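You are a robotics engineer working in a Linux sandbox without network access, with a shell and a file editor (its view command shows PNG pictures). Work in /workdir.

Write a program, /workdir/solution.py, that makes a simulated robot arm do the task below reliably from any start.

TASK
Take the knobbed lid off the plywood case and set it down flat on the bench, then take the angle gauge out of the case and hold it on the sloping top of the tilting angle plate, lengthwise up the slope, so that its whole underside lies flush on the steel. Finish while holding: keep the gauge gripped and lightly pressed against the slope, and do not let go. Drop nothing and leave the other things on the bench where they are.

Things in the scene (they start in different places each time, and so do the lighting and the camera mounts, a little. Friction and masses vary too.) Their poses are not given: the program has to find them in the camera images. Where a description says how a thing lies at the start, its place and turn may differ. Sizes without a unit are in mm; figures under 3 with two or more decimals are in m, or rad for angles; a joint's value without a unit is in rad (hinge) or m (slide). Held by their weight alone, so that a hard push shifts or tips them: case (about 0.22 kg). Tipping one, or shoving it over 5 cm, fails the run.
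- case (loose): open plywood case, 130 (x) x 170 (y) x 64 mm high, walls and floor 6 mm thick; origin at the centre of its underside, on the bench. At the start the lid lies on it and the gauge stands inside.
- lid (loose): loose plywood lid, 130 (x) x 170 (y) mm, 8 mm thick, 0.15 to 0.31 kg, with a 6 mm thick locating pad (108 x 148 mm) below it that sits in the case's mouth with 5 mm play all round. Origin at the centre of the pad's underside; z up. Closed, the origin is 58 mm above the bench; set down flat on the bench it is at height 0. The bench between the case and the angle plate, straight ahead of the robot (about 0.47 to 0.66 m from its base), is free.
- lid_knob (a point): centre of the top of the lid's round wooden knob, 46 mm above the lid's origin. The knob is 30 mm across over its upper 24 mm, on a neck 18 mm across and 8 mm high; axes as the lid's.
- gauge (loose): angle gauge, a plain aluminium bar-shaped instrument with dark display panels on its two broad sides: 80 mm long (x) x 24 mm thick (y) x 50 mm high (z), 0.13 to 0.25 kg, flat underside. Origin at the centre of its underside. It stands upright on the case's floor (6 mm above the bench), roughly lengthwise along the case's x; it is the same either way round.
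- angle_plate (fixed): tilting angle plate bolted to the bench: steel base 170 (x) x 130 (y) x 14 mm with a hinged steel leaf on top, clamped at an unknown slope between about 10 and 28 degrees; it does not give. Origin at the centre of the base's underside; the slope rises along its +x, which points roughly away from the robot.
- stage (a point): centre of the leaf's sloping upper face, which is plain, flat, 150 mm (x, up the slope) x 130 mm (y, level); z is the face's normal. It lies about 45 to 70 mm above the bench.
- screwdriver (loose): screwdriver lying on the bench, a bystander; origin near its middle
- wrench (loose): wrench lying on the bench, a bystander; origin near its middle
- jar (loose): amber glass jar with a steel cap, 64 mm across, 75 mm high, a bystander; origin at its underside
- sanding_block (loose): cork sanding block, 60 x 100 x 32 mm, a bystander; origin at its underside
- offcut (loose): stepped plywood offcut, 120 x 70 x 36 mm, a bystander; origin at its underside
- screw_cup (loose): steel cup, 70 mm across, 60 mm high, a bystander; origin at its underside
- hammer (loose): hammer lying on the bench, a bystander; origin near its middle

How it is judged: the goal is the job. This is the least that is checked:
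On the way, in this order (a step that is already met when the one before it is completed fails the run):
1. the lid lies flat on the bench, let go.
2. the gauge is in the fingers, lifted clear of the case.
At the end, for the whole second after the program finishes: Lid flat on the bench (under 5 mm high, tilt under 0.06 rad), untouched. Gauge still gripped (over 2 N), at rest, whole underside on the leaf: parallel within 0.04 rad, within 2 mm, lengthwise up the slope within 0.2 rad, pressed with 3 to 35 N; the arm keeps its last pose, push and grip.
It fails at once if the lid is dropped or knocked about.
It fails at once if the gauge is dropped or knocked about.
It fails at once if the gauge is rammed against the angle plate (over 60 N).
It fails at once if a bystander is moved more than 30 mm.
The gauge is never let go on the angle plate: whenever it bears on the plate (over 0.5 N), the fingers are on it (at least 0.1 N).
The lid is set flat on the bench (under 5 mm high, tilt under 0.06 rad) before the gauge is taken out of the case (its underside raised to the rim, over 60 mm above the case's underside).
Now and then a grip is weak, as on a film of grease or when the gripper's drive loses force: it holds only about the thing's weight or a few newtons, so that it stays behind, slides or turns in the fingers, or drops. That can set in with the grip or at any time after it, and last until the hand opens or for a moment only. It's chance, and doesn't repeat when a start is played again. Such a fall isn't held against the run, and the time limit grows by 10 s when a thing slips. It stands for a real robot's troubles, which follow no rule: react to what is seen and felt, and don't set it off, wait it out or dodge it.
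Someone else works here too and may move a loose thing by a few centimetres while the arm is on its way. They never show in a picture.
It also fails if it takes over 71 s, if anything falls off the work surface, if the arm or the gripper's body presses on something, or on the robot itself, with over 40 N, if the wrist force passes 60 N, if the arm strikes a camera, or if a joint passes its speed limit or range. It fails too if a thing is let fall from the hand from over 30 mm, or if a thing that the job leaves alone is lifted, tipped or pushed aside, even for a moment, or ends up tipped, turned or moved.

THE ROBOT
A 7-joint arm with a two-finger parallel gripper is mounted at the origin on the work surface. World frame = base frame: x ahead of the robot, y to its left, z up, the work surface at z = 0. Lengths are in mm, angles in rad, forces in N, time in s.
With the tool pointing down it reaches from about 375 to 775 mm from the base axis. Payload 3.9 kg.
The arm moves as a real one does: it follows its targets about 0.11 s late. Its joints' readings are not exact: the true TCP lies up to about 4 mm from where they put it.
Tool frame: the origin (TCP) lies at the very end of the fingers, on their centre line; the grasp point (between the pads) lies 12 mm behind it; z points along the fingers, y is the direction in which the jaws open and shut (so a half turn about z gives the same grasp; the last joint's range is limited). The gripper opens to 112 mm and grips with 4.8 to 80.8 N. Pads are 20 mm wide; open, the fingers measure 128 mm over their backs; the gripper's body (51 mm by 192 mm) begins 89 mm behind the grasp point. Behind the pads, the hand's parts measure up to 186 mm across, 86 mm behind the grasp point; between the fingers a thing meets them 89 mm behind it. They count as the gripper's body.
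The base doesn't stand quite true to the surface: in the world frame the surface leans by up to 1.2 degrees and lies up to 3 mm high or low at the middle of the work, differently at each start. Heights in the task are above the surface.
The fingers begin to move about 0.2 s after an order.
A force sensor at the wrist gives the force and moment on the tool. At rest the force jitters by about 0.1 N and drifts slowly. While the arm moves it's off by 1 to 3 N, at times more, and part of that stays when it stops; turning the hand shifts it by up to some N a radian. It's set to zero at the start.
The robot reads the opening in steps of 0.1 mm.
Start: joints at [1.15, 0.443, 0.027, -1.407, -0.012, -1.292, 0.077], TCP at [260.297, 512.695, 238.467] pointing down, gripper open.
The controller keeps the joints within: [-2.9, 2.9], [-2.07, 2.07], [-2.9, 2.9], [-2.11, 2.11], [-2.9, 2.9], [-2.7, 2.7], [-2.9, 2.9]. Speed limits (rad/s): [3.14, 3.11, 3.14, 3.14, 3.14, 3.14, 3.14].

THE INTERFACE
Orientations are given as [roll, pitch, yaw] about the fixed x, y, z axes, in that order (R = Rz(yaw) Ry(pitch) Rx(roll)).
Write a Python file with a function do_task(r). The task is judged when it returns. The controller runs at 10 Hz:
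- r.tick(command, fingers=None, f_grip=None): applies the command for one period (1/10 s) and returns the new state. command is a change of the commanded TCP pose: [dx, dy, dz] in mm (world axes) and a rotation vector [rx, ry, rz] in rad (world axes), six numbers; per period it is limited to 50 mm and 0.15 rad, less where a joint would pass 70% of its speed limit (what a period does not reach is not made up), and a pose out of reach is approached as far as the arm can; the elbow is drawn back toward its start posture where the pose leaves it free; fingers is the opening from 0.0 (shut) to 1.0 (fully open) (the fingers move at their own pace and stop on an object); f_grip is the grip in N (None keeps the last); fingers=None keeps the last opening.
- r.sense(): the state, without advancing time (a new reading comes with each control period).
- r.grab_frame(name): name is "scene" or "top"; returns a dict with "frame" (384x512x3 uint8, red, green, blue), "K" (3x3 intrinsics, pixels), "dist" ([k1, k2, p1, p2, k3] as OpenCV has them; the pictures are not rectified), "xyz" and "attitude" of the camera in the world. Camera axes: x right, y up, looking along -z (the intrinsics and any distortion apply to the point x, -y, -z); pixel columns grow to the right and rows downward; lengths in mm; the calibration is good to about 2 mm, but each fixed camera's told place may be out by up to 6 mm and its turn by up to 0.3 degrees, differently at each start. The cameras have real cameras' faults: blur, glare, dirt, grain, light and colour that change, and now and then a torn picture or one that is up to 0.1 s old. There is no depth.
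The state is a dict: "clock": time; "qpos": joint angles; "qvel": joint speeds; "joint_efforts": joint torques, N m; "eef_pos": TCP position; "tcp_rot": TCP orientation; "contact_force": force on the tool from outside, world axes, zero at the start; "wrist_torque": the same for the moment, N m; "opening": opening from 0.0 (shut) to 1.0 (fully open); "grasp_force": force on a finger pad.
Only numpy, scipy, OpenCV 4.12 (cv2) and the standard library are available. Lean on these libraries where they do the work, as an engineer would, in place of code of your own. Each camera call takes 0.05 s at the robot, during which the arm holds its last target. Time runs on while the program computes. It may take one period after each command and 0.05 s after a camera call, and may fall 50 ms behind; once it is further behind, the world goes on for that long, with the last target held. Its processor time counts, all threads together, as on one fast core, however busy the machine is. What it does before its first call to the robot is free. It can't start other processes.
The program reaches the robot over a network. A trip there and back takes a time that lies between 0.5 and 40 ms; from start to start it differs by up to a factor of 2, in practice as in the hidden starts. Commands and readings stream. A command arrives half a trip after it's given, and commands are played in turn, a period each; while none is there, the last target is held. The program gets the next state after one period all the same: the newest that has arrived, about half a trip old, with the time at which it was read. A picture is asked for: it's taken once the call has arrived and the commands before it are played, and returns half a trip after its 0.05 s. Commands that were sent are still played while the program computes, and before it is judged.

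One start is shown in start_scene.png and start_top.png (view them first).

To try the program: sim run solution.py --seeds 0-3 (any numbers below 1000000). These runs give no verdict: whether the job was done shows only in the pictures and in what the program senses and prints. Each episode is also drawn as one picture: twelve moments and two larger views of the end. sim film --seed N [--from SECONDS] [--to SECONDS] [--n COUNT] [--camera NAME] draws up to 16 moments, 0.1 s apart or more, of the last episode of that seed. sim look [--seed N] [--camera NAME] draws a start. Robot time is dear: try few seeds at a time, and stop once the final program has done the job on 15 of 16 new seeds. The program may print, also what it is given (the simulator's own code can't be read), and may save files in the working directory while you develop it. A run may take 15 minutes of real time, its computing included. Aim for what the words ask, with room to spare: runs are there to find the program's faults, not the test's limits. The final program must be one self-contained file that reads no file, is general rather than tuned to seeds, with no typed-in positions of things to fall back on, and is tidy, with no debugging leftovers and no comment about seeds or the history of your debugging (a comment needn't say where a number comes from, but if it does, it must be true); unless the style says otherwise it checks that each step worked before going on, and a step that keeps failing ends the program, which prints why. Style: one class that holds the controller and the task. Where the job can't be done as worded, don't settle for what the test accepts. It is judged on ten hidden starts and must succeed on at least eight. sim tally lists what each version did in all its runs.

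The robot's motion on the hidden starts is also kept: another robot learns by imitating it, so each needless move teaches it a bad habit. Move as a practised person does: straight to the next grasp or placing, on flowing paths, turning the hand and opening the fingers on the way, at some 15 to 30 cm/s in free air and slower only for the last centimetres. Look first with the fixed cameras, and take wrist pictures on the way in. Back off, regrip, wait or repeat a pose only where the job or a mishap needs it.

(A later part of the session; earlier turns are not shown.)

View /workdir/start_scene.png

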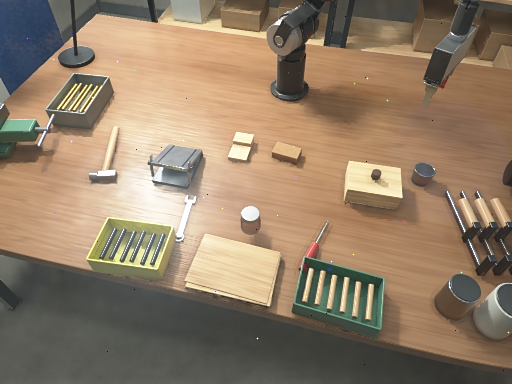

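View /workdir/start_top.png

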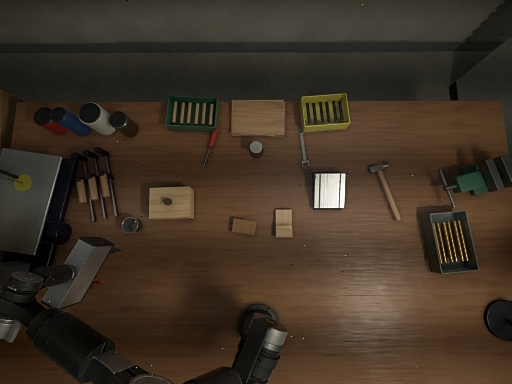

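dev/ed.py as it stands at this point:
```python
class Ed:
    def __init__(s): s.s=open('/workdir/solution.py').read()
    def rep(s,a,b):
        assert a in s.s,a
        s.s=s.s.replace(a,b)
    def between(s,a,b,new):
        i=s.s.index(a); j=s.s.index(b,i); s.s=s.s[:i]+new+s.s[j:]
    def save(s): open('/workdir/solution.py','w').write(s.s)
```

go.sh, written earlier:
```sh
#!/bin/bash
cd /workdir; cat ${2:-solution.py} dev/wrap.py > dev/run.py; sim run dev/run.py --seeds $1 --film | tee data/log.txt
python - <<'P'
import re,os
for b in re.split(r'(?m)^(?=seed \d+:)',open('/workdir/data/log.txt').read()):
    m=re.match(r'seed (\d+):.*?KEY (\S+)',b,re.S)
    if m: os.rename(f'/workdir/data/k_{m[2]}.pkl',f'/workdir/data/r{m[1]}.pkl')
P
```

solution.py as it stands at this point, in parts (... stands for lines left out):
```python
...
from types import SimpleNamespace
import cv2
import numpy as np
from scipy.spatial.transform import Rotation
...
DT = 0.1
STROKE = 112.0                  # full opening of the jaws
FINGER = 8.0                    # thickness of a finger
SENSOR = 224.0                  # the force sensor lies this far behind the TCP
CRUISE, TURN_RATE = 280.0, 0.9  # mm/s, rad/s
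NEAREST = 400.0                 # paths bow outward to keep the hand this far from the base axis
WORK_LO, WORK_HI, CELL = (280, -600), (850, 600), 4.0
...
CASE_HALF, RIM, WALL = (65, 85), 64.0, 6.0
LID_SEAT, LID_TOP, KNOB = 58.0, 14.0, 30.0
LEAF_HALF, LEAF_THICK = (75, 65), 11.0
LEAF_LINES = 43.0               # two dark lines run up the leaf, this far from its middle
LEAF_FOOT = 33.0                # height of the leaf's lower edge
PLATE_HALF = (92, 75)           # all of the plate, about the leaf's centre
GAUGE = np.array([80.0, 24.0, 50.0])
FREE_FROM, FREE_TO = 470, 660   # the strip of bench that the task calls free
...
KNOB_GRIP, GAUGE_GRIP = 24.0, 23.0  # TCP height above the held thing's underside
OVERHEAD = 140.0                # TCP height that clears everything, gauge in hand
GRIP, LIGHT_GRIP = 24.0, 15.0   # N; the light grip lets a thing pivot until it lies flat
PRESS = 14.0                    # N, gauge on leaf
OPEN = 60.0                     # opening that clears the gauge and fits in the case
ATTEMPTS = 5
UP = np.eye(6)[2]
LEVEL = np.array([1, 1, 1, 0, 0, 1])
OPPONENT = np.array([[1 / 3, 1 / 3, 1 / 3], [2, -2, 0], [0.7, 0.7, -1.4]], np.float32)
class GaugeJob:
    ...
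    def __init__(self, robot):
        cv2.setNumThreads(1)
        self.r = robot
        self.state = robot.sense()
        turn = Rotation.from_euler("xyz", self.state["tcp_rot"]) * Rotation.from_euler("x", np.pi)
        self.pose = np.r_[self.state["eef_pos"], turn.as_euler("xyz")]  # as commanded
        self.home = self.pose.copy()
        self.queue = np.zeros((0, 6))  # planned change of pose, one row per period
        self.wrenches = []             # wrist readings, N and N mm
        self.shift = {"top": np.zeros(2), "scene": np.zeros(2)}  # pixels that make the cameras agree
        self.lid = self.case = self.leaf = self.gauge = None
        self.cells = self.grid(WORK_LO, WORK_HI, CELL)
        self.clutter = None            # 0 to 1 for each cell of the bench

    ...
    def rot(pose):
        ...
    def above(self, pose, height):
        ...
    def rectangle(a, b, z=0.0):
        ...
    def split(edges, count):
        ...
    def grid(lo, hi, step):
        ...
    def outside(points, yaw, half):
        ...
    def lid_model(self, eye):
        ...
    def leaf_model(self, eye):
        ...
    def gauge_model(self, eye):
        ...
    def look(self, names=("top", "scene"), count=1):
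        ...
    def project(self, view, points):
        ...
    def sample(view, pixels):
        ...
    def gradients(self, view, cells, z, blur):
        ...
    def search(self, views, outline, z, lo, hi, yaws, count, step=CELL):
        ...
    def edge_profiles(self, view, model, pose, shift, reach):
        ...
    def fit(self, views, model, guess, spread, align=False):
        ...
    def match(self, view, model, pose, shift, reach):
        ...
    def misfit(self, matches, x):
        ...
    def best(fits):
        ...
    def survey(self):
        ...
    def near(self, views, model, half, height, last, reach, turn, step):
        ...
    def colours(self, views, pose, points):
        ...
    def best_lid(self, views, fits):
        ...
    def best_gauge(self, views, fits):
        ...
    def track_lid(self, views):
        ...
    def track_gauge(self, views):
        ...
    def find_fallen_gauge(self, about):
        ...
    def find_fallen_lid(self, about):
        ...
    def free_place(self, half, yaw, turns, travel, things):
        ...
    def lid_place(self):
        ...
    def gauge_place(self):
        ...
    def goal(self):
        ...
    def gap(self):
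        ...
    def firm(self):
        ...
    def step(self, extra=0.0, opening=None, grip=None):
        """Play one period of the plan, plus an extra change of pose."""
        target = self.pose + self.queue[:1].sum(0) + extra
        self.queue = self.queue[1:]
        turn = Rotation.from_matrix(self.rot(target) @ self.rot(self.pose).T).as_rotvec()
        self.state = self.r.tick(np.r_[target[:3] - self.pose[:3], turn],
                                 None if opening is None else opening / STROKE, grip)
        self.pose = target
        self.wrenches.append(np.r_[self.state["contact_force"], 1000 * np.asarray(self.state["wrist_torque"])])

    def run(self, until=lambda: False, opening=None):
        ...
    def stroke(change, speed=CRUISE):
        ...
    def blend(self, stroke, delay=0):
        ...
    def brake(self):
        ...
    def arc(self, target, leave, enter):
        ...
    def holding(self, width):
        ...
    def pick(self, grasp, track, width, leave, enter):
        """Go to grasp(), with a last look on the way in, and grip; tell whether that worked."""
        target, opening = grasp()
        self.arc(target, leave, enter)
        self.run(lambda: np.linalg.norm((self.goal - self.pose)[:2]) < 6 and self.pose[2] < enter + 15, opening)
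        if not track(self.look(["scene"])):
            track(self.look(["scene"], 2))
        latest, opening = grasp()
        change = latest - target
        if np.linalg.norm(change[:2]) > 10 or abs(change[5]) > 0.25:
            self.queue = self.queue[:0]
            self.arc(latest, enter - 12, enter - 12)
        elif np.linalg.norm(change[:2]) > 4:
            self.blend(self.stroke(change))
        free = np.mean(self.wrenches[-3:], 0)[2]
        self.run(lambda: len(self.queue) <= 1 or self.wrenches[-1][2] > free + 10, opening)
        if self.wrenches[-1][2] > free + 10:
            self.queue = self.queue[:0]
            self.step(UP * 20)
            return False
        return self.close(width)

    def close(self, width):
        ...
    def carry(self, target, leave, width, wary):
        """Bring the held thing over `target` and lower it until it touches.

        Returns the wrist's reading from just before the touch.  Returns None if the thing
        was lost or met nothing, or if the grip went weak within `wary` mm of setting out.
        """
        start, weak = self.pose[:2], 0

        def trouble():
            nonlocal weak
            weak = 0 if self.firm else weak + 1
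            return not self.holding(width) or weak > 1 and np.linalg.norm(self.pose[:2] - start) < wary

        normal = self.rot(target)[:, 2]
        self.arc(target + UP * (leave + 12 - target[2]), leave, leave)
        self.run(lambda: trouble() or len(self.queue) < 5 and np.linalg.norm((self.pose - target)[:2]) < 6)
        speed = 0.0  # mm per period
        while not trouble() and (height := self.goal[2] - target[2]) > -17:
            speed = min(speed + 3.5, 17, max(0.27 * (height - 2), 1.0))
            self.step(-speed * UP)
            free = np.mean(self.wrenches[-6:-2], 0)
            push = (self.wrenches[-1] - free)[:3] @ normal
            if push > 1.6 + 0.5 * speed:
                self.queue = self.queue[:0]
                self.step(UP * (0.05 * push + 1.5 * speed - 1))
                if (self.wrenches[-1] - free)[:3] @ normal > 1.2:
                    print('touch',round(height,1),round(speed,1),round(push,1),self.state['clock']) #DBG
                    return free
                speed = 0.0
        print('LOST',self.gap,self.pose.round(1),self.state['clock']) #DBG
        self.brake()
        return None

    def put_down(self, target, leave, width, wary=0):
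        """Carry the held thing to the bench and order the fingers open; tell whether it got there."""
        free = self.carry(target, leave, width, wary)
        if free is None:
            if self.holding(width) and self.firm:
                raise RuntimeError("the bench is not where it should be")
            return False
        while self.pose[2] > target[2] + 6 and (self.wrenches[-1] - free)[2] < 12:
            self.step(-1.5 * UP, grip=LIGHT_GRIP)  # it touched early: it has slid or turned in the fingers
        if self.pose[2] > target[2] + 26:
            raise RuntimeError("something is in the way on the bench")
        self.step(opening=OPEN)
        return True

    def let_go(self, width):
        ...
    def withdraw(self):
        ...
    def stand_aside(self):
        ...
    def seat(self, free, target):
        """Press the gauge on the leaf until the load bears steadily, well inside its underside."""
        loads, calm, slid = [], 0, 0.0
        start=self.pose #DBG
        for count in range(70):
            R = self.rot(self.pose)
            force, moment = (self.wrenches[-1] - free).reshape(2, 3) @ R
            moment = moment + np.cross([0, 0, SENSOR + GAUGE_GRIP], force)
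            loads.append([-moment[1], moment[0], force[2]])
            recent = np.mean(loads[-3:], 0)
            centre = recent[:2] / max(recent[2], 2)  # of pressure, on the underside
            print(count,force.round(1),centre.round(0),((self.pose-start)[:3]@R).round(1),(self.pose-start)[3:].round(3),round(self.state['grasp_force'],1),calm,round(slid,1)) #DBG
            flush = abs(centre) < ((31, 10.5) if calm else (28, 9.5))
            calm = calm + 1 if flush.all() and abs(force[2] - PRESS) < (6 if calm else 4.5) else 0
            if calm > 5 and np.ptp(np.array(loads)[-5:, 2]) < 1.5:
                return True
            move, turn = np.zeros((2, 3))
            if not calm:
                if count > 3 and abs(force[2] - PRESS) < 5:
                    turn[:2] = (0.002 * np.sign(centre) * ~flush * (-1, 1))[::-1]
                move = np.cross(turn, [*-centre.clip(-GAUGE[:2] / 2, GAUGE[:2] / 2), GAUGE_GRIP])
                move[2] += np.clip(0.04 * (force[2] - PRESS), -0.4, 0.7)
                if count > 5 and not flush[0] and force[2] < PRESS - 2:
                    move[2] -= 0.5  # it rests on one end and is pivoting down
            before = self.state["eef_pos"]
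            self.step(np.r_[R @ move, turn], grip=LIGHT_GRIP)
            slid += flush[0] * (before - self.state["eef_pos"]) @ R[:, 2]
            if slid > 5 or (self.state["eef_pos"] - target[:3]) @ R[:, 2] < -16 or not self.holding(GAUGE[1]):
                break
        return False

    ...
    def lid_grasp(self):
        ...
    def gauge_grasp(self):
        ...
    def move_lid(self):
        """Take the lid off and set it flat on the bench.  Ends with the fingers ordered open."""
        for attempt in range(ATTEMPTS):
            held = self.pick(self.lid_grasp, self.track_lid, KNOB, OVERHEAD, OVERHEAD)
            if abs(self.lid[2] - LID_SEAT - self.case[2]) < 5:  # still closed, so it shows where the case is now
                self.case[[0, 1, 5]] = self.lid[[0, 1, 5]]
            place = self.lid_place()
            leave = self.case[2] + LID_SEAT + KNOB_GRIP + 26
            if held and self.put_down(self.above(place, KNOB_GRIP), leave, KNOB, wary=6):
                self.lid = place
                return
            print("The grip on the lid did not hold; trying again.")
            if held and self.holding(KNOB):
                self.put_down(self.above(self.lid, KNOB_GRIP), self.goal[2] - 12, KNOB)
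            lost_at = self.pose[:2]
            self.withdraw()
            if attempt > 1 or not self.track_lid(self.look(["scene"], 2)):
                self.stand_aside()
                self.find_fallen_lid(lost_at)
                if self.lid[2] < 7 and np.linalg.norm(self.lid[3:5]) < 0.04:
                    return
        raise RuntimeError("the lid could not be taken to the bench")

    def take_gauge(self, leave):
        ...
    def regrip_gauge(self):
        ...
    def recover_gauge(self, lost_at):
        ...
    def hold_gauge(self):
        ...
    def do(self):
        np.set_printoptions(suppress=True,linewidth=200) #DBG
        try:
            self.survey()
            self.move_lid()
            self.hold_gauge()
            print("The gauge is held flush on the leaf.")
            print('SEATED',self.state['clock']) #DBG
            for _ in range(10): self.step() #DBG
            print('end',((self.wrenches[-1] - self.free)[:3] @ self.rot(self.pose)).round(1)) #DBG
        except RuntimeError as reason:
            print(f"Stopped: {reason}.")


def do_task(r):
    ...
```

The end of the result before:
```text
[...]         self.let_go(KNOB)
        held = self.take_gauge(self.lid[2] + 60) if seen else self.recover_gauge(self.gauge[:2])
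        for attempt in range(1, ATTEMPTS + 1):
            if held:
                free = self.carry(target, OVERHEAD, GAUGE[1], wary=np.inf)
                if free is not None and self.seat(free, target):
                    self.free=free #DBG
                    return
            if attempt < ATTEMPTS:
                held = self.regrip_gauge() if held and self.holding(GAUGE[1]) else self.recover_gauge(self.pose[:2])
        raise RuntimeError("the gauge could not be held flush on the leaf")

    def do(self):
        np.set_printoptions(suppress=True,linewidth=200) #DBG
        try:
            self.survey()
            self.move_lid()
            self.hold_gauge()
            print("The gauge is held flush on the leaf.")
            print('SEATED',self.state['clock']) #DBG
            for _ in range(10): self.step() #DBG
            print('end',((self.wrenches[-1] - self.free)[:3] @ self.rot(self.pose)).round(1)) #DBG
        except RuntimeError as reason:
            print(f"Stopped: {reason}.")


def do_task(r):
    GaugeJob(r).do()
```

```bash
cd /workdir/dev; python - <<'E'
from ed import Ed
e=Ed()
e.between("        start, weak = self.pose[:2], 0","        normal = self.rot(target)[:, 2]\n        self.arc",'''        start = self.pose[:2]

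        def trouble():
            return not self.holding(width) or self.weak > 1 and np.linalg.norm(self.pose[:2] - start) < wary

''')
e.between("    @property\n    def firm","    def step(","")
e.rep("        self.pose = target\n","        self.pose = target\n        self.weak = 0 if self.state[\"grasp_force\"] > 0.7 * GRIP else self.weak + 1\n")
e.rep("self.firm","not self.weak")
e.rep("        self.shift = {","        self.weak = 0                  # periods since the pads last pressed with the full grip\n        self.shift = {")
e.rep("                    turn[:2] = (0.002 * np.sign(centre) * ~flush * (-1, 1))[::-1]\n","                    tip = 0.002 * np.sign(centre) * ~flush  # rock about the loaded edge\n                    turn[:2] = tip[1], -tip[0]\n")
e.rep('''inside its underside."""
''','''inside its underside.

        The load can only bear there when the whole face is down.  Fails if the gauge slides in the fingers.
        """
''')
e.rep('''< 1.5:
                return True''','''< 1.5:
                print(f"The gauge is held flush with {recent[2]:.0f} N, bearing {centre[0]:.0f} mm along "
                      f"and {centre[1]:.0f} mm across from the middle of its underside.")
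                return True''')
e.rep('            print("The gauge is held flush on the leaf.")\n','')
e.rep('''        if not track(self.look(["scene"])):
''','''        if not track(self.look(["scene"])):  # someone may have moved it meanwhile
''')
e.rep('''            self.step(UP * 20)
''','''            self.step(UP * 20)  # the fingers came down on something
''')
e.rep('''                self.step(UP * (0.05 * push + 1.5 * speed - 1))
''','''                self.step(UP * (0.05 * push + 1.5 * speed - 1))  # take back what the arm has yet to follow
''')
e.rep('''                self.lid = place
''','''                self.lid = place
                print("The lid is on the bench.")
''')
e.rep('''< 0.04:
                    return''','''< 0.04:
                    print("The lid has come to lie flat on the bench.")
                    return''')
e.save()
E
cd ..; F="grep -v -e KEY -e printed -e drawn"
MOVE='
_t=GaugeJob.take_gauge; _s=GaugeJob.survey
def _a(s): _s(s); s.lid=s.lid+[30,-28,0,0,0,.15]
def _b(s,l): s.gauge=s.gauge+[-22,30,0,0,0,-.2]; return _t(s,l)
GaugeJob.survey=_a; GaugeJob.take_gauge=_b'
INJ="$MOVE" dev/go.sh 29-30 | $F
INJ="INJECT=lambda k,p,p0: k=='gauge' and abs(p[1]-p0[1])>130" dev/go.sh 20 | $F
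INJ="INJECT=lambda k,p,p0: k=='lid' and abs(p[1]-p0[1])>60" dev/go.sh 23 | $F
INJ="WEAK=lambda k,p,p0: k=='lid' and p[2]-p0[2]>1.5" dev/go.sh 31 | $F
INJ="WEAK=lambda k,p,p0: k=='gauge' and abs(p[1]-p0[1])>250" dev/go.sh 32 | $F
```

```text
seed 29: ran (19.21 s, 0.29 s of it while the program computed)
  peaks (forces smoothed over 0.04 s; joint_speed as a share of its limit): {'wrist_N': 35.9, 'joint_speed': 0.23}
    lid [520.601 208.986  55.097  -0.005   0.003  -0.118] 0.79 leaf [ 639.009 -189.279   56.337   -0.01    -0.251   -0.062] 0.7
    track lid [-29.43  28.05   0.03  -0.     0.    -0.16] 0.69 0.58
    closed 29.5 23.9 4.25
    place [ 42.12 556.    -8.     0.     0.     0.    -1.33]
    touch -0.7 1.0 2.5 8.15
    The lid is on the bench.
    track gauge [ -0.68 -13.24   0.03  -0.     0.    -0.02] 1.2
    track gauge [ 21.7  -29.03   0.01  -0.     0.     0.23] 0.9
    closed 24.2 23.4 11.9083
    touch 1.0 1.0 11.6 16.4083
    0 [-2.1  0.7 12.4] [-1.  7.] [0. 0. 0.] [0. 0. 0.] 23.3 0 0.0
    1 [-1.7  0.7 10. ] [-1.  4.] [0. 0. 0.] [0. 0. 0.] 14.6 1 0.0
    2 [-1.6  0.6  9.9] [-2.  4.] [0. 0. 0.] [0. 0. 0.] 14.6 2 0.0
    3 [-1.7  0.7 10.1] [-3.  2.] [0. 0. 0.] [0. 0. 0.] 14.6 3 0.0
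    4 [-1.3  0.6  9.8] [-5.  2.] [0. 0. 0.] [0. 0. 0.] 14.6 4 0.0
    5 [-1.5 -0.6 10.2] [-3.  2.] [0. 0. 0.] [0. 0. 0.] 14.6 5 0.0
    The gauge is held flush with 10 N, bearing -3 mm along and 2 mm across from the middle of its underside.
    SEATED 16.9083
    end [ 0.  -0.3  8.3]
seed 30: ran (22.31 s, 0.29 s of it while the program computed)
  peaks (forces smoothed over 0.04 s; joint_speed as a share of its limit): {'wrist_N': 29.51, 'joint_speed': 0.22}
    lid [500.693 387.959  52.656  -0.005   0.      0.476] 0.78 leaf [ 435.71  -317.531   58.545    0.001   -0.327   -0.197] 0.77
    track lid [-29.83  28.15  -0.01  -0.    -0.    -0.16] 0.7 0.82
    closed 29.5 24.0 3.85
    place [ 12.79 564.     0.     0.     0.     0.     0.47]
    touch -2.8 1.0 9.6 8.15
    The lid is on the bench.
    track gauge [ 6.66 -6.48  0.01  0.    0.    0.16] 1.29
    track gauge [ 22.22 -30.92   0.01   0.    -0.     0.17] 1.11
    closed 23.8 23.9 12.2083
    touch 4.9 1.0 9.6 17.4083
    0 [1.3 0.6 9.5] [-38.  -3.] [0. 0. 0.] [0. 0. 0.] 24.0 0 0.0
    1 [0.8 0.  5.8] [-38.  -5.] [-0.  -0.  -0.2] [0. 0. 0.] 15.0 0 0.0
    2 [ 1.1 -0.8  5.8] [-41.  -4.] [-0.  -0.  -0.5] [0. 0. 0.] 15.0 0 0.0
    3 [ 0.8 -0.5  6. ] [-41.  -5.] [-0.  -0.  -0.8] [0. 0. 0.] 15.0 0 0.0
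    4 [ 1.1 -0.1  6.4] [-40.  -2.] [-0.  -0.  -1.2] [0. 0. 0.] 15.0 0 0.0
    5 [ 0.8 -0.   5.8] [-35.  -3.] [ 0.  -0.  -1.5] [0. 0. 0.] 15.0 0 0.0
    6 [ 1.1 -0.2  5.8] [-37.  -1.] [ 0.  -0.  -1.8] [0. 0. 0.] 15.0 0 0.0
    7 [1.  0.2 5.8] [-40.  -1.] [ 0.   0.  -2.6] [0. 0. 0.] 15.0 0 0.0
    8 [0.9 0.  5.8] [-42.   1.] [ 0.  -0.  -3.4] [0. 0. 0.] 15.0 0 0.0
    9 [ 0.1  4.3 25.9] [-15.  -3.] [ 0.   0.  -4.3] [0. 0. 0.] 15.0 0 0.0
    10 [-0.8  5.1 30.6] [-5. -5.] [ 0.   0.  -3.8] [0. 0. 0.] 15.0 0 0.0
    11 [-0.8  5.2 30.9] [-1. -5.] [ 0.   0.  -3.1] [0. 0. 0.] 15.0 0 0.1
    12 [ 1.8  4.2 26. ] [-1. -5.] [ 0.   0.  -2.5] [0. 0. 0.] 15.0 0 0.0
    13 [ 2.5  2.8 21.5] [-2. -4.] [-0.  0. -2.] [0. 0. 0.] 15.0 0 0.0
    14 [ 2.2  1.8 18.3] [-2. -2.] [ 0.   0.  -1.7] [0. 0. 0.] 15.0 0 0.0
    15 [ 2.2  1.7 16.2] [-1. -0.] [ 0.   0.  -1.7] [0. 0. 0.] 15.0 1 0.0
    16 [ 1.6  2.1 21.7] [1. 1.] [ 0.   0.  -1.7] [0. 0. 0.] 15.0 2 0.0
    17 [ 1.   3.3 26.3] [1. 1.] [ 0.   0.  -1.4] [0. 0. 0.] 15.0 0 0.0
    18 [ 1.7  4.3 28.2] [ 2. -0.] [-0.   0.  -0.9] [0. 0. 0.] 15.0 0 0.0
    19 [ 2.1  4.8 28.7] [ 2. -2.] [-0.   0.  -0.3] [0. 0. 0.] 15.0 0 0.0
    20 [ 2.8  2.9 23.9] [ 2. -2.] [-0.  -0.   0.3] [0. 0. 0.] 15.0 0 0.0
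    21 [ 1.8  0.9 11.8] [ 2. -1.] [-0.  -0.   0.7] [0. 0. 0.] 15.0 0 -0.0
    22 [ 1.9  0.4 12. ] [4. 3.] [-0.  -0.   0.7] [0. 0. 0.] 15.0 1 -0.0
    23 [ 2.1  0.8 13.1] [8. 5.] [-0.  -0.   0.7] [0. 0. 0.] 15.0 2 -0.0
    24 [ 1.2  1.  12.5] [9. 5.] [-0.  -0.   0.7] [0. 0. 0.] 15.0 3 -0.0
    25 [ 1.9  0.3 11.7] [11.  5.] [-0.  -0.   0.7] [0. 0. 0.] 15.0 4 0.0
    26 [ 1.9  0.1 11.9] [12.  5.] [-0.  -0.   0.7] [0. 0. 0.] 15.0 5 -0.0
    The gauge is held flush with 12 N, bearing 12 mm along and 5 mm across from the middle of its underside.
    SEATED 20.0083
    end [ 1.9 -0.3 11.1]
2 run
seed 20: ran (33.42 s, 0.46 s of it while the program computed)
  peaks (forces smoothed over 0.04 s; joint_speed as a share of its limit): {'wrist_N': 19.48, 'joint_speed': 0.22}
    lid [ 508.542 -421.91    60.688   -0.017   -0.006   -0.263] 0.78 leaf [495.347 290.646  56.556  -0.006  -0.315   0.295] 0.78
    track lid [ 0.12  0.83  0.02 -0.   -0.   -0.01] 0.76 0.77
    closed 29.5 24.0 5.7417
    place [ 12.98 564.     0.     0.     0.     0.    -0.27]
    touch -5.4 1.0 6.8 10.4417
    The lid is on the bench.
    track gauge [-5.04 11.6  -0.07 -0.    0.   -0.14] 1.24
    track gauge [ 0.71  1.3  -0.   -0.   -0.   -0.03] 1.18
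    closed 23.8 24.0 14.2
    INJECT gauge [ 500. -259.  155.] 15.9
    LOST 31.595789473684206 [ 497.3 -116.2  152.    -0.    -0.1   -0.1] 16.3
    The gauge sits badly in the fingers; setting it down to grip it anew.
    place [  10.37  492.   -180.      0.      0.      0.     -0.1 ]
    LOST 12.183122212310437 [496.7 -99.  152.   -0.   -0.1  -0.1] 16.6
    The gauge is not in the fingers; looking for it.
    fallen gauge [ 521.74 -154.8    -0.93   -0.      0.     -0.22] [1.27 1.26 1.19 1.14 1.14 1.13 0.97 0.93]
    track gauge [ 0.24 -0.32  0.01 -0.    0.    0.  ] 1.25
    closed 23.8 23.9 24.825
    touch -9.0 1.0 19.0 30.425
    0 [-0.3  0.4 14.4] [-11.  -8.] [0. 0. 0.] [0. 0. 0.] 24.0 0 0.0
    1 [-0.  -0.5  2.3] [-11.  -5.] [0. 0. 0.] [0. 0. 0.] 15.0 1 -0.2
    2 [-3.2 -0.  13.2] [-6. -8.] [-0.   0.  -0.4] [0. 0. 0.] 15.0 0 -0.0
    3 [-3.6 -0.2 15.4] [ 2. -8.] [-0.   0.  -0.4] [0. 0. 0.] 15.0 1 0.0
    4 [-3.5 -0.4 15.3] [ 2. -9.] [-0.   0.  -0.4] [0. 0. 0.] 15.0 2 -0.0
    5 [-3.6 -0.4 15.2] [ 3. -7.] [-0.   0.  -0.4] [0. 0. 0.] 15.0 3 -0.0
    6 [-3.6 -0.4 15.1] [ 4. -7.] [-0.   0.  -0.4] [0. 0. 0.] 15.0 4 -0.0
    7 [-3.5 -0.3 15.1] [ 4. -8.] [-0.   0.  -0.4] [0. 0. 0.] 15.0 5 -0.0
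    The gauge is held flush with 15 N, bearing 4 mm along and -8 mm across from the middle of its underside.
    SEATED 31.125
    end [-3.6 -0.6 15.4]
1 run
seed 23: ran (27.42 s, 0.54 s of it while the program computed)
  peaks (forces smoothed over 0.04 s; joint_speed as a share of its limit): {'wrist_N': 14.41, 'joint_speed': 0.25}
    lid [571.768 248.439  58.935  -0.001   0.001  -0.32 ] 0.8 leaf [ 568.607 -254.255   65.411    0.001   -0.35    -0.166] 0.76
    track lid [ 0.14  0.14  0.03 -0.    0.   -0.  ] 0.74 0.81
    closed 29.5 24.0 3.85
    place [  8.64 564.     0.     0.     0.     0.    -0.32]
    INJECT lid [569. 181. 123.] 4.55
    LOST 17.806101694915252 [564.    1.5 120.9   0.    0.   -0.3] 5.25
    The grip on the lid did not hold; trying again.
    track lid [14.3  20.17  0.01 -0.   -0.    0.  ] 0.35 0.62
    fallen lid [561.134  81.989  27.148   0.353   0.026  -0.317] 0.7403341820917508
    track lid [ 0.38  0.19  0.03 -0.    0.    0.02] 0.72 0.77
    closed 29.5 23.9 13.0667
    place [  3.56 564.     0.     0.     0.     0.    -0.3 ]
    touch 0.5 1.0 2.6 16.1667
    The lid is on the bench.
    track gauge [-2.6  -3.56 -0.08  0.    0.    0.07] 1.26
    track gauge [ 0.61  0.39  0.01 -0.    0.    0.02] 1.23
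    closed 23.8 23.9 19.2167
    touch -1.6 1.0 6.7 24.2167
    0 [0.9 0.8 7.6] [-44.  -1.] [0. 0. 0.] [0. 0. 0.] 23.9 0 0.0
    1 [0.6 0.  4.1] [-43.  -4.] [ 0.  -0.  -0.3] [0. 0. 0.] 15.0 0 0.0
    2 [ 0.6 -0.   4.1] [-42.  -4.] [ 0.   0.  -0.7] [0. 0. 0.] 15.0 0 0.0
    3 [ 1.5 -0.   5.9] [-43.  -8.] [ 0.  0. -1.] [0. 0. 0.] 15.0 0 0.0
    4 [ 1.1  2.  16.2] [-24.  -8.] [ 0.   0.  -1.4] [0. 0. 0.] 15.0 0 0.0
    5 [ 1.2  2.  16.2] [-18.  -9.] [ 0.   0.  -1.4] [0. 0. 0.] 15.0 1 0.0
    6 [ 1.1  2.  16.1] [-13.  -9.] [ 0.   0.  -1.4] [0. 0. 0.] 15.0 2 0.0
    7 [ 1.   2.  16.1] [-13. -10.] [ 0.   0.  -1.4] [0. 0. 0.] 15.0 3 -0.0
    8 [ 1.1  1.9 16.2] [-13.  -9.] [ 0.   0.  -1.4] [0. 0. 0.] 15.0 4 0.0
    9 [ 1.2  2.  16.1] [-13. -10.] [ 0.   0.  -1.4] [0. 0. 0.] 15.0 5 0.0
    The gauge is held flush with 16 N, bearing -13 mm along and -10 mm across from the middle of its underside.
    SEATED 25.1167
    end [ 0.9  0.7 16. ]
1 run
seed 31: ran (29.36 s, 0.28 s of it while the program computed)
  peaks (forces smoothed over 0.04 s; joint_speed as a share of its limit): {'wrist_N': 24.87, 'joint_speed': 0.25}
    lid [443.447 219.382  62.111   0.006  -0.003  -0.395] 0.75 leaf [ 579.375 -274.496   55.744   -0.002   -0.186   -0.016] 0.78
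    track lid [-0.57 -0.07 -0.03  0.   -0.    0.  ] 0.74 0.82
    closed 29.5 24.0 3.9417
    place [ 19.18 576.     4.     0.     0.     0.    -0.39]
    WEAK 4.0417
    touch 1.7 1.0 11.3 7.3417
    The lid is on the bench.
    track gauge [ -6.5  -12.52  -0.06  -0.     0.    -0.04] 1.27
    track gauge [ 0.05  0.09  0.   -0.    0.    0.05] 1.18
    closed 23.8 23.9 10.4
    LOST 23.964603033006245 [436.4 206.8  38.6  -0.    0.   -0.4] 10.6
    The gauge sits badly in the fingers; setting it down to grip it anew.
    LOST 23.964603033006245 [436.4 206.9  16.   -0.    0.   -0.4] 13.6
    The gauge is not in the fingers; looking for it.
    track gauge [ 0.26 -0.52  0.01 -0.    0.    0.02] 1.24
    track gauge [-0.17 -0.04  0.01 -0.    0.    0.  ] 1.2
    closed 24.0 23.8 17.2583
    touch -4.0 1.0 3.8 22.4583
    0 [0.3 0.  3.9] [ 7. 15.] [0. 0. 0.] [0. 0. 0.] 24.0 0 0.0
    1 [-0.5  0.9  5.9] [ 8. 11.] [ 0.  -0.  -0.4] [0. 0. 0.] 15.0 0 -0.0
    2 [-0.7  1.   7.6] [ 7. 10.] [-0.  -0.  -0.7] [0. 0. 0.] 15.0 0 0.0
    3 [-0.8  1.2  9.5] [5. 8.] [-0.  0. -1.] [0. 0. 0.] 15.0 0 0.0
    4 [-1.   1.3 11.1] [4. 9.] [-0.  0. -1.] [0. 0. 0.] 15.0 1 0.1
    5 [-1.3  1.4 12.8] [ 3. 10.] [-0.  0. -1.] [0. 0. 0.] 15.0 2 0.1
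    6 [-1.5  1.5 14.2] [ 5. 11.] [-0.  0. -1.] [0. 0. 0.] 15.0 3 0.1
    7 [-1.8  2.2 16.8] [ 5. 11.] [-0. -0. -1.] [0.002 0.    0.   ] 15.0 0 0.1
    8 [-1.6  2.8 20. ] [ 4. 10.] [-0.  -0.1 -0.9] [0.004 0.    0.   ] 15.0 0 0.2
    9 [-1.7  3.1 20.7] [3. 9.] [-0.  -0.1 -0.7] [0.004 0.    0.   ] 15.0 0 0.2
    10 [-1.7  2.8 21.9] [2. 9.] [-0.  -0.1 -0.4] [0.004 0.    0.   ] 15.0 0 0.3
    11 [-2.4  3.1 23.4] [4. 9.] [-0.  -0.1 -0.1] [0.004 0.    0.   ] 15.1 0 0.3
    12 [-2.6  3.2 23.8] [3. 9.] [-0.  -0.1  0.3] [0.004 0.    0.   ] 15.1 0 0.3
    13 [-1.8  2.7 23.5] [4. 8.] [-0.  -0.1  0.7] [0.004 0.    0.   ] 15.0 0 0.3
    14 [-1.1  2.8 24.2] [3. 8.] [-0.  -0.1  1.1] [0.004 0.    0.   ] 15.0 0 0.3
    15 [-0.7  2.8 25.1] [3. 7.] [-0.  -0.1  1.5] [0.004 0.    0.   ] 15.0 0 0.4
    16 [-0.1  2.6 25.9] [2. 7.] [ 0.  -0.1  1.9] [0.004 0.    0.   ] 15.0 0 0.3
    17 [ 0.7  2.5 26.4] [2. 7.] [ 0.  -0.1  2.4] [0.004 0.    0.   ] 15.0 0 0.3
    18 [ 1.6  2.1 26.2] [1. 7.] [ 0.  -0.1  2.9] [0.004 0.    0.   ] 15.0 0 0.3
    19 [ 1.8  1.  18.1] [0. 6.] [ 0.  -0.1  3.4] [0.004 0.    0.   ] 15.0 0 0.3
    20 [ 2.1  1.1 18.7] [-0.  6.] [ 0.  -0.1  3.4] [0.004 0.    0.   ] 15.0 1 0.3
    21 [ 2.2  0.9 19.7] [-1.  7.] [ 0.  -0.1  3.4] [0.004 0.    0.   ] 15.0 2 0.3
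    22 [ 2.   1.3 20.6] [-1.  6.] [ 0.  -0.1  3.4] [0.004 0.    0.   ] 15.0 3 0.3
    23 [ 2.4  1.2 20. ] [-2.  7.] [ 0.  -0.1  3.6] [0.004 0.    0.   ] 15.0 0 0.3
    24 [ 1.6  0.8 14.7] [-2.  6.] [ 0.  -0.1  3.9] [0.004 0.    0.   ] 15.0 0 0.3
    25 [ 2.1  0.5 14.9] [-2.  7.] [ 0.  -0.1  3.9] [0.004 0.    0.   ] 15.0 1 0.3
    26 [ 2.   0.5 15.6] [-1.  7.] [ 0.  -0.1  3.9] [0.004 0.    0.   ] 15.0 2 0.3
    27 [ 2.   0.6 16.3] [-2.  7.] [ 0.  -0.1  3.9] [0.004 0.    0.   ] 15.0 3 0.3
    28 [ 1.9  0.8 17. ] [-2.  7.] [ 0.  -0.1  3.9] [0.004 0.    0.   ] 15.0 4 0.3
    29 [ 1.8  0.8 17.6] [-1.  7.] [ 0.  -0.1  3.9] [0.004 0.    0.   ] 15.0 5 0.3
    30 [ 1.3  0.5 12.2] [-1.  6.] [ 0.  -0.1  3.9] [0.004 0.    0.   ] 15.0 6 0.2
    31 [ 0.9  0.7 13.2] [-0.  6.] [ 0.  -0.1  3.9] [0.004 0.    0.   ] 15.0 7 0.3
    32 [ 1.2  0.8 13.6] [-0.  6.] [ 0.  -0.1  3.9] [0.004 0.    0.   ] 15.0 8 0.3
    33 [ 1.1  0.7 14. ] [-0.  6.] [ 0.  -0.1  3.9] [0.004 0.    0.   ] 15.0 9 0.3
    34 [ 0.9  1.  14.8] [-0.  7.] [ 0.  -0.1  3.9] [0.004 0.    0.   ] 15.0 10 0.3
    35 [ 0.5  1.1 15.5] [0. 7.] [ 0.  -0.1  3.9] [0.004 0.    0.   ] 15.0 11 0.3
    36 [ 1.1  0.8 15.7] [0. 8.] [ 0.  -0.1  3.9] [0.004 0.    0.   ] 15.0 12 0.3
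    37 [ 0.6  1.  16.4] [1. 9.] [ 0.  -0.1  3.9] [0.004 0.    0.   ] 15.0 13 0.3
    38 [ 0.5  1.4 17.2] [1. 8.] [ 0.  -0.1  3.9] [0.004 0.    0.   ] 15.0 14 0.3
    39 [-0.   0.5 11.7] [2. 8.] [ 0.  -0.1  3.9] [0.004 0.    0.   ] 15.0 15 0.3
    40 [-0.   0.8 12.1] [2. 7.] [ 0.  -0.1  3.9] [0.004 0.    0.   ] 15.0 16 0.3
    41 [ 0.4  0.3 12. ] [2. 7.] [ 0.  -0.1  3.9] [0.004 0.    0.   ] 15.0 17 0.3
    42 [ 0.4  1.  12.4] [2. 8.] [ 0.  -0.1  3.9] [0.004 0.    0.   ] 15.0 18 0.2
    43 [-0.2  1.  13.2] [3. 7.] [ 0.  -0.1  3.9] [0.004 0.    0.   ] 15.0 19 0.3
    44 [-0.5  0.9 13.7] [4. 8.] [ 0.  -0.1  3.9] [0.004 0.    0.   ] 15.0 20 0.3
    45 [ 0.2  0.4 13.4] [4. 8.] [ 0.  -0.1  3.9] [0.004 0.    0.   ] 15.0 21 0.3
    46 [-0.1  0.4 13.7] [4. 8.] [ 0.  -0.1  3.9] [0.004 0.    0.   ] 15.0 22 0.3
    The gauge is held flush with 14 N, bearing 4 mm along and 8 mm across from the middle of its underside.
    SEATED 27.0583
    end [ 1.1 -0.  11.8]
1 run
seed 32: ran (32.06 s, 0.29 s of it while the program computed)
  peaks (forces smoothed over 0.04 s; joint_speed as a share of its limit): {'wrist_N': 18.74, 'joint_speed': 0.25}
    lid [ 576.434 -275.767   60.826   -0.003   -0.001   -0.041] 0.73 leaf [471.793 361.489  57.842   0.004  -0.325   0.103] 0.76
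    track lid [-0.    0.09  0.01 -0.    0.   -0.  ] 0.76 0.81
    closed 29.5 24.0 5.35
    place [  8.46 564.     0.     0.     0.     0.    -0.05]
    touch -0.4 1.0 7.7 8.95
    The lid is on the bench.
    track gauge [-0.07  2.55  0.03 -0.    0.   -0.1 ] 1.28
    track gauge [ 0.01  0.59  0.02 -0.    0.    0.01] 1.1
    closed 23.8 24.0 12.1083
    LOST 23.964603033006245 [ 576.4 -273.1   36.7   -0.     0.    -0.2] 12.3083
    The gauge sits badly in the fingers; setting it down to grip it anew.
    LOST 23.964603033006245 [ 576.4 -272.5   14.3   -0.     0.    -0.1] 15.3083
    The gauge is not in the fingers; looking for it.
    track gauge [ 2.79  1.55  0.01 -0.    0.    0.02] 1.14
    track gauge [ 0.6   0.16  0.01 -0.    0.   -0.01] 1.09
    closed 23.8 24.0 18.9583
    WEAK 21.0583
    LOST 23.964603033006245 [516.8  72.3 152.    0.   -0.2   0. ] 21.2583
    The gauge sits badly in the fingers; setting it down to grip it anew.
    place [ 13.96 492.   172.     0.     0.     0.     0.  ]
    touch 1.4 1.0 11.1 24.1583
    closed 23.8 24.0 25.1583
    touch -0.1 1.0 16.2 28.9583
    0 [ 0.  -0.3 15.1] [-5. -9.] [0. 0. 0.] [0. 0. 0.] 24.0 0 0.0
    1 [1.3 0.5 4.6] [-11. -11.] [0. 0. 0.] [0. 0. 0.] 15.0 1 -0.1
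    2 [ 1.6  1.1 14.2] [ -9. -10.] [-0.  -0.  -0.4] [0. 0. 0.] 15.0 0 -0.0
    3 [ 2.1  1.4 16.4] [-10.  -9.] [-0.  -0.  -0.4] [0. 0. 0.] 15.0 0 -0.0
    4 [ 2.9  1.7 16.7] [-7. -9.] [-0.  -0.  -0.4] [0. 0. 0.] 15.0 1 -0.0
    5 [ 2.8  1.7 17.4] [-7. -8.] [-0.  -0.  -0.4] [0. 0. 0.] 15.0 2 0.0
    6 [ 2.4  1.5 17.1] [-6. -9.] [-0.  -0.  -0.4] [0. 0. 0.] 15.0 3 -0.0
    7 [ 2.6  1.5 16.8] [-6. -8.] [-0.  -0.  -0.4] [0. 0. 0.] 15.0 4 0.0
    8 [ 2.6  1.6 16.8] [-7. -9.] [-0.  -0.  -0.4] [0. 0. 0.] 15.0 5 -0.0
    The gauge is held flush with 17 N, bearing -7 mm along and -9 mm across from the middle of its underside.
    SEATED 29.7583
    end [ 2.6  1.7 17.3]
1 run
```

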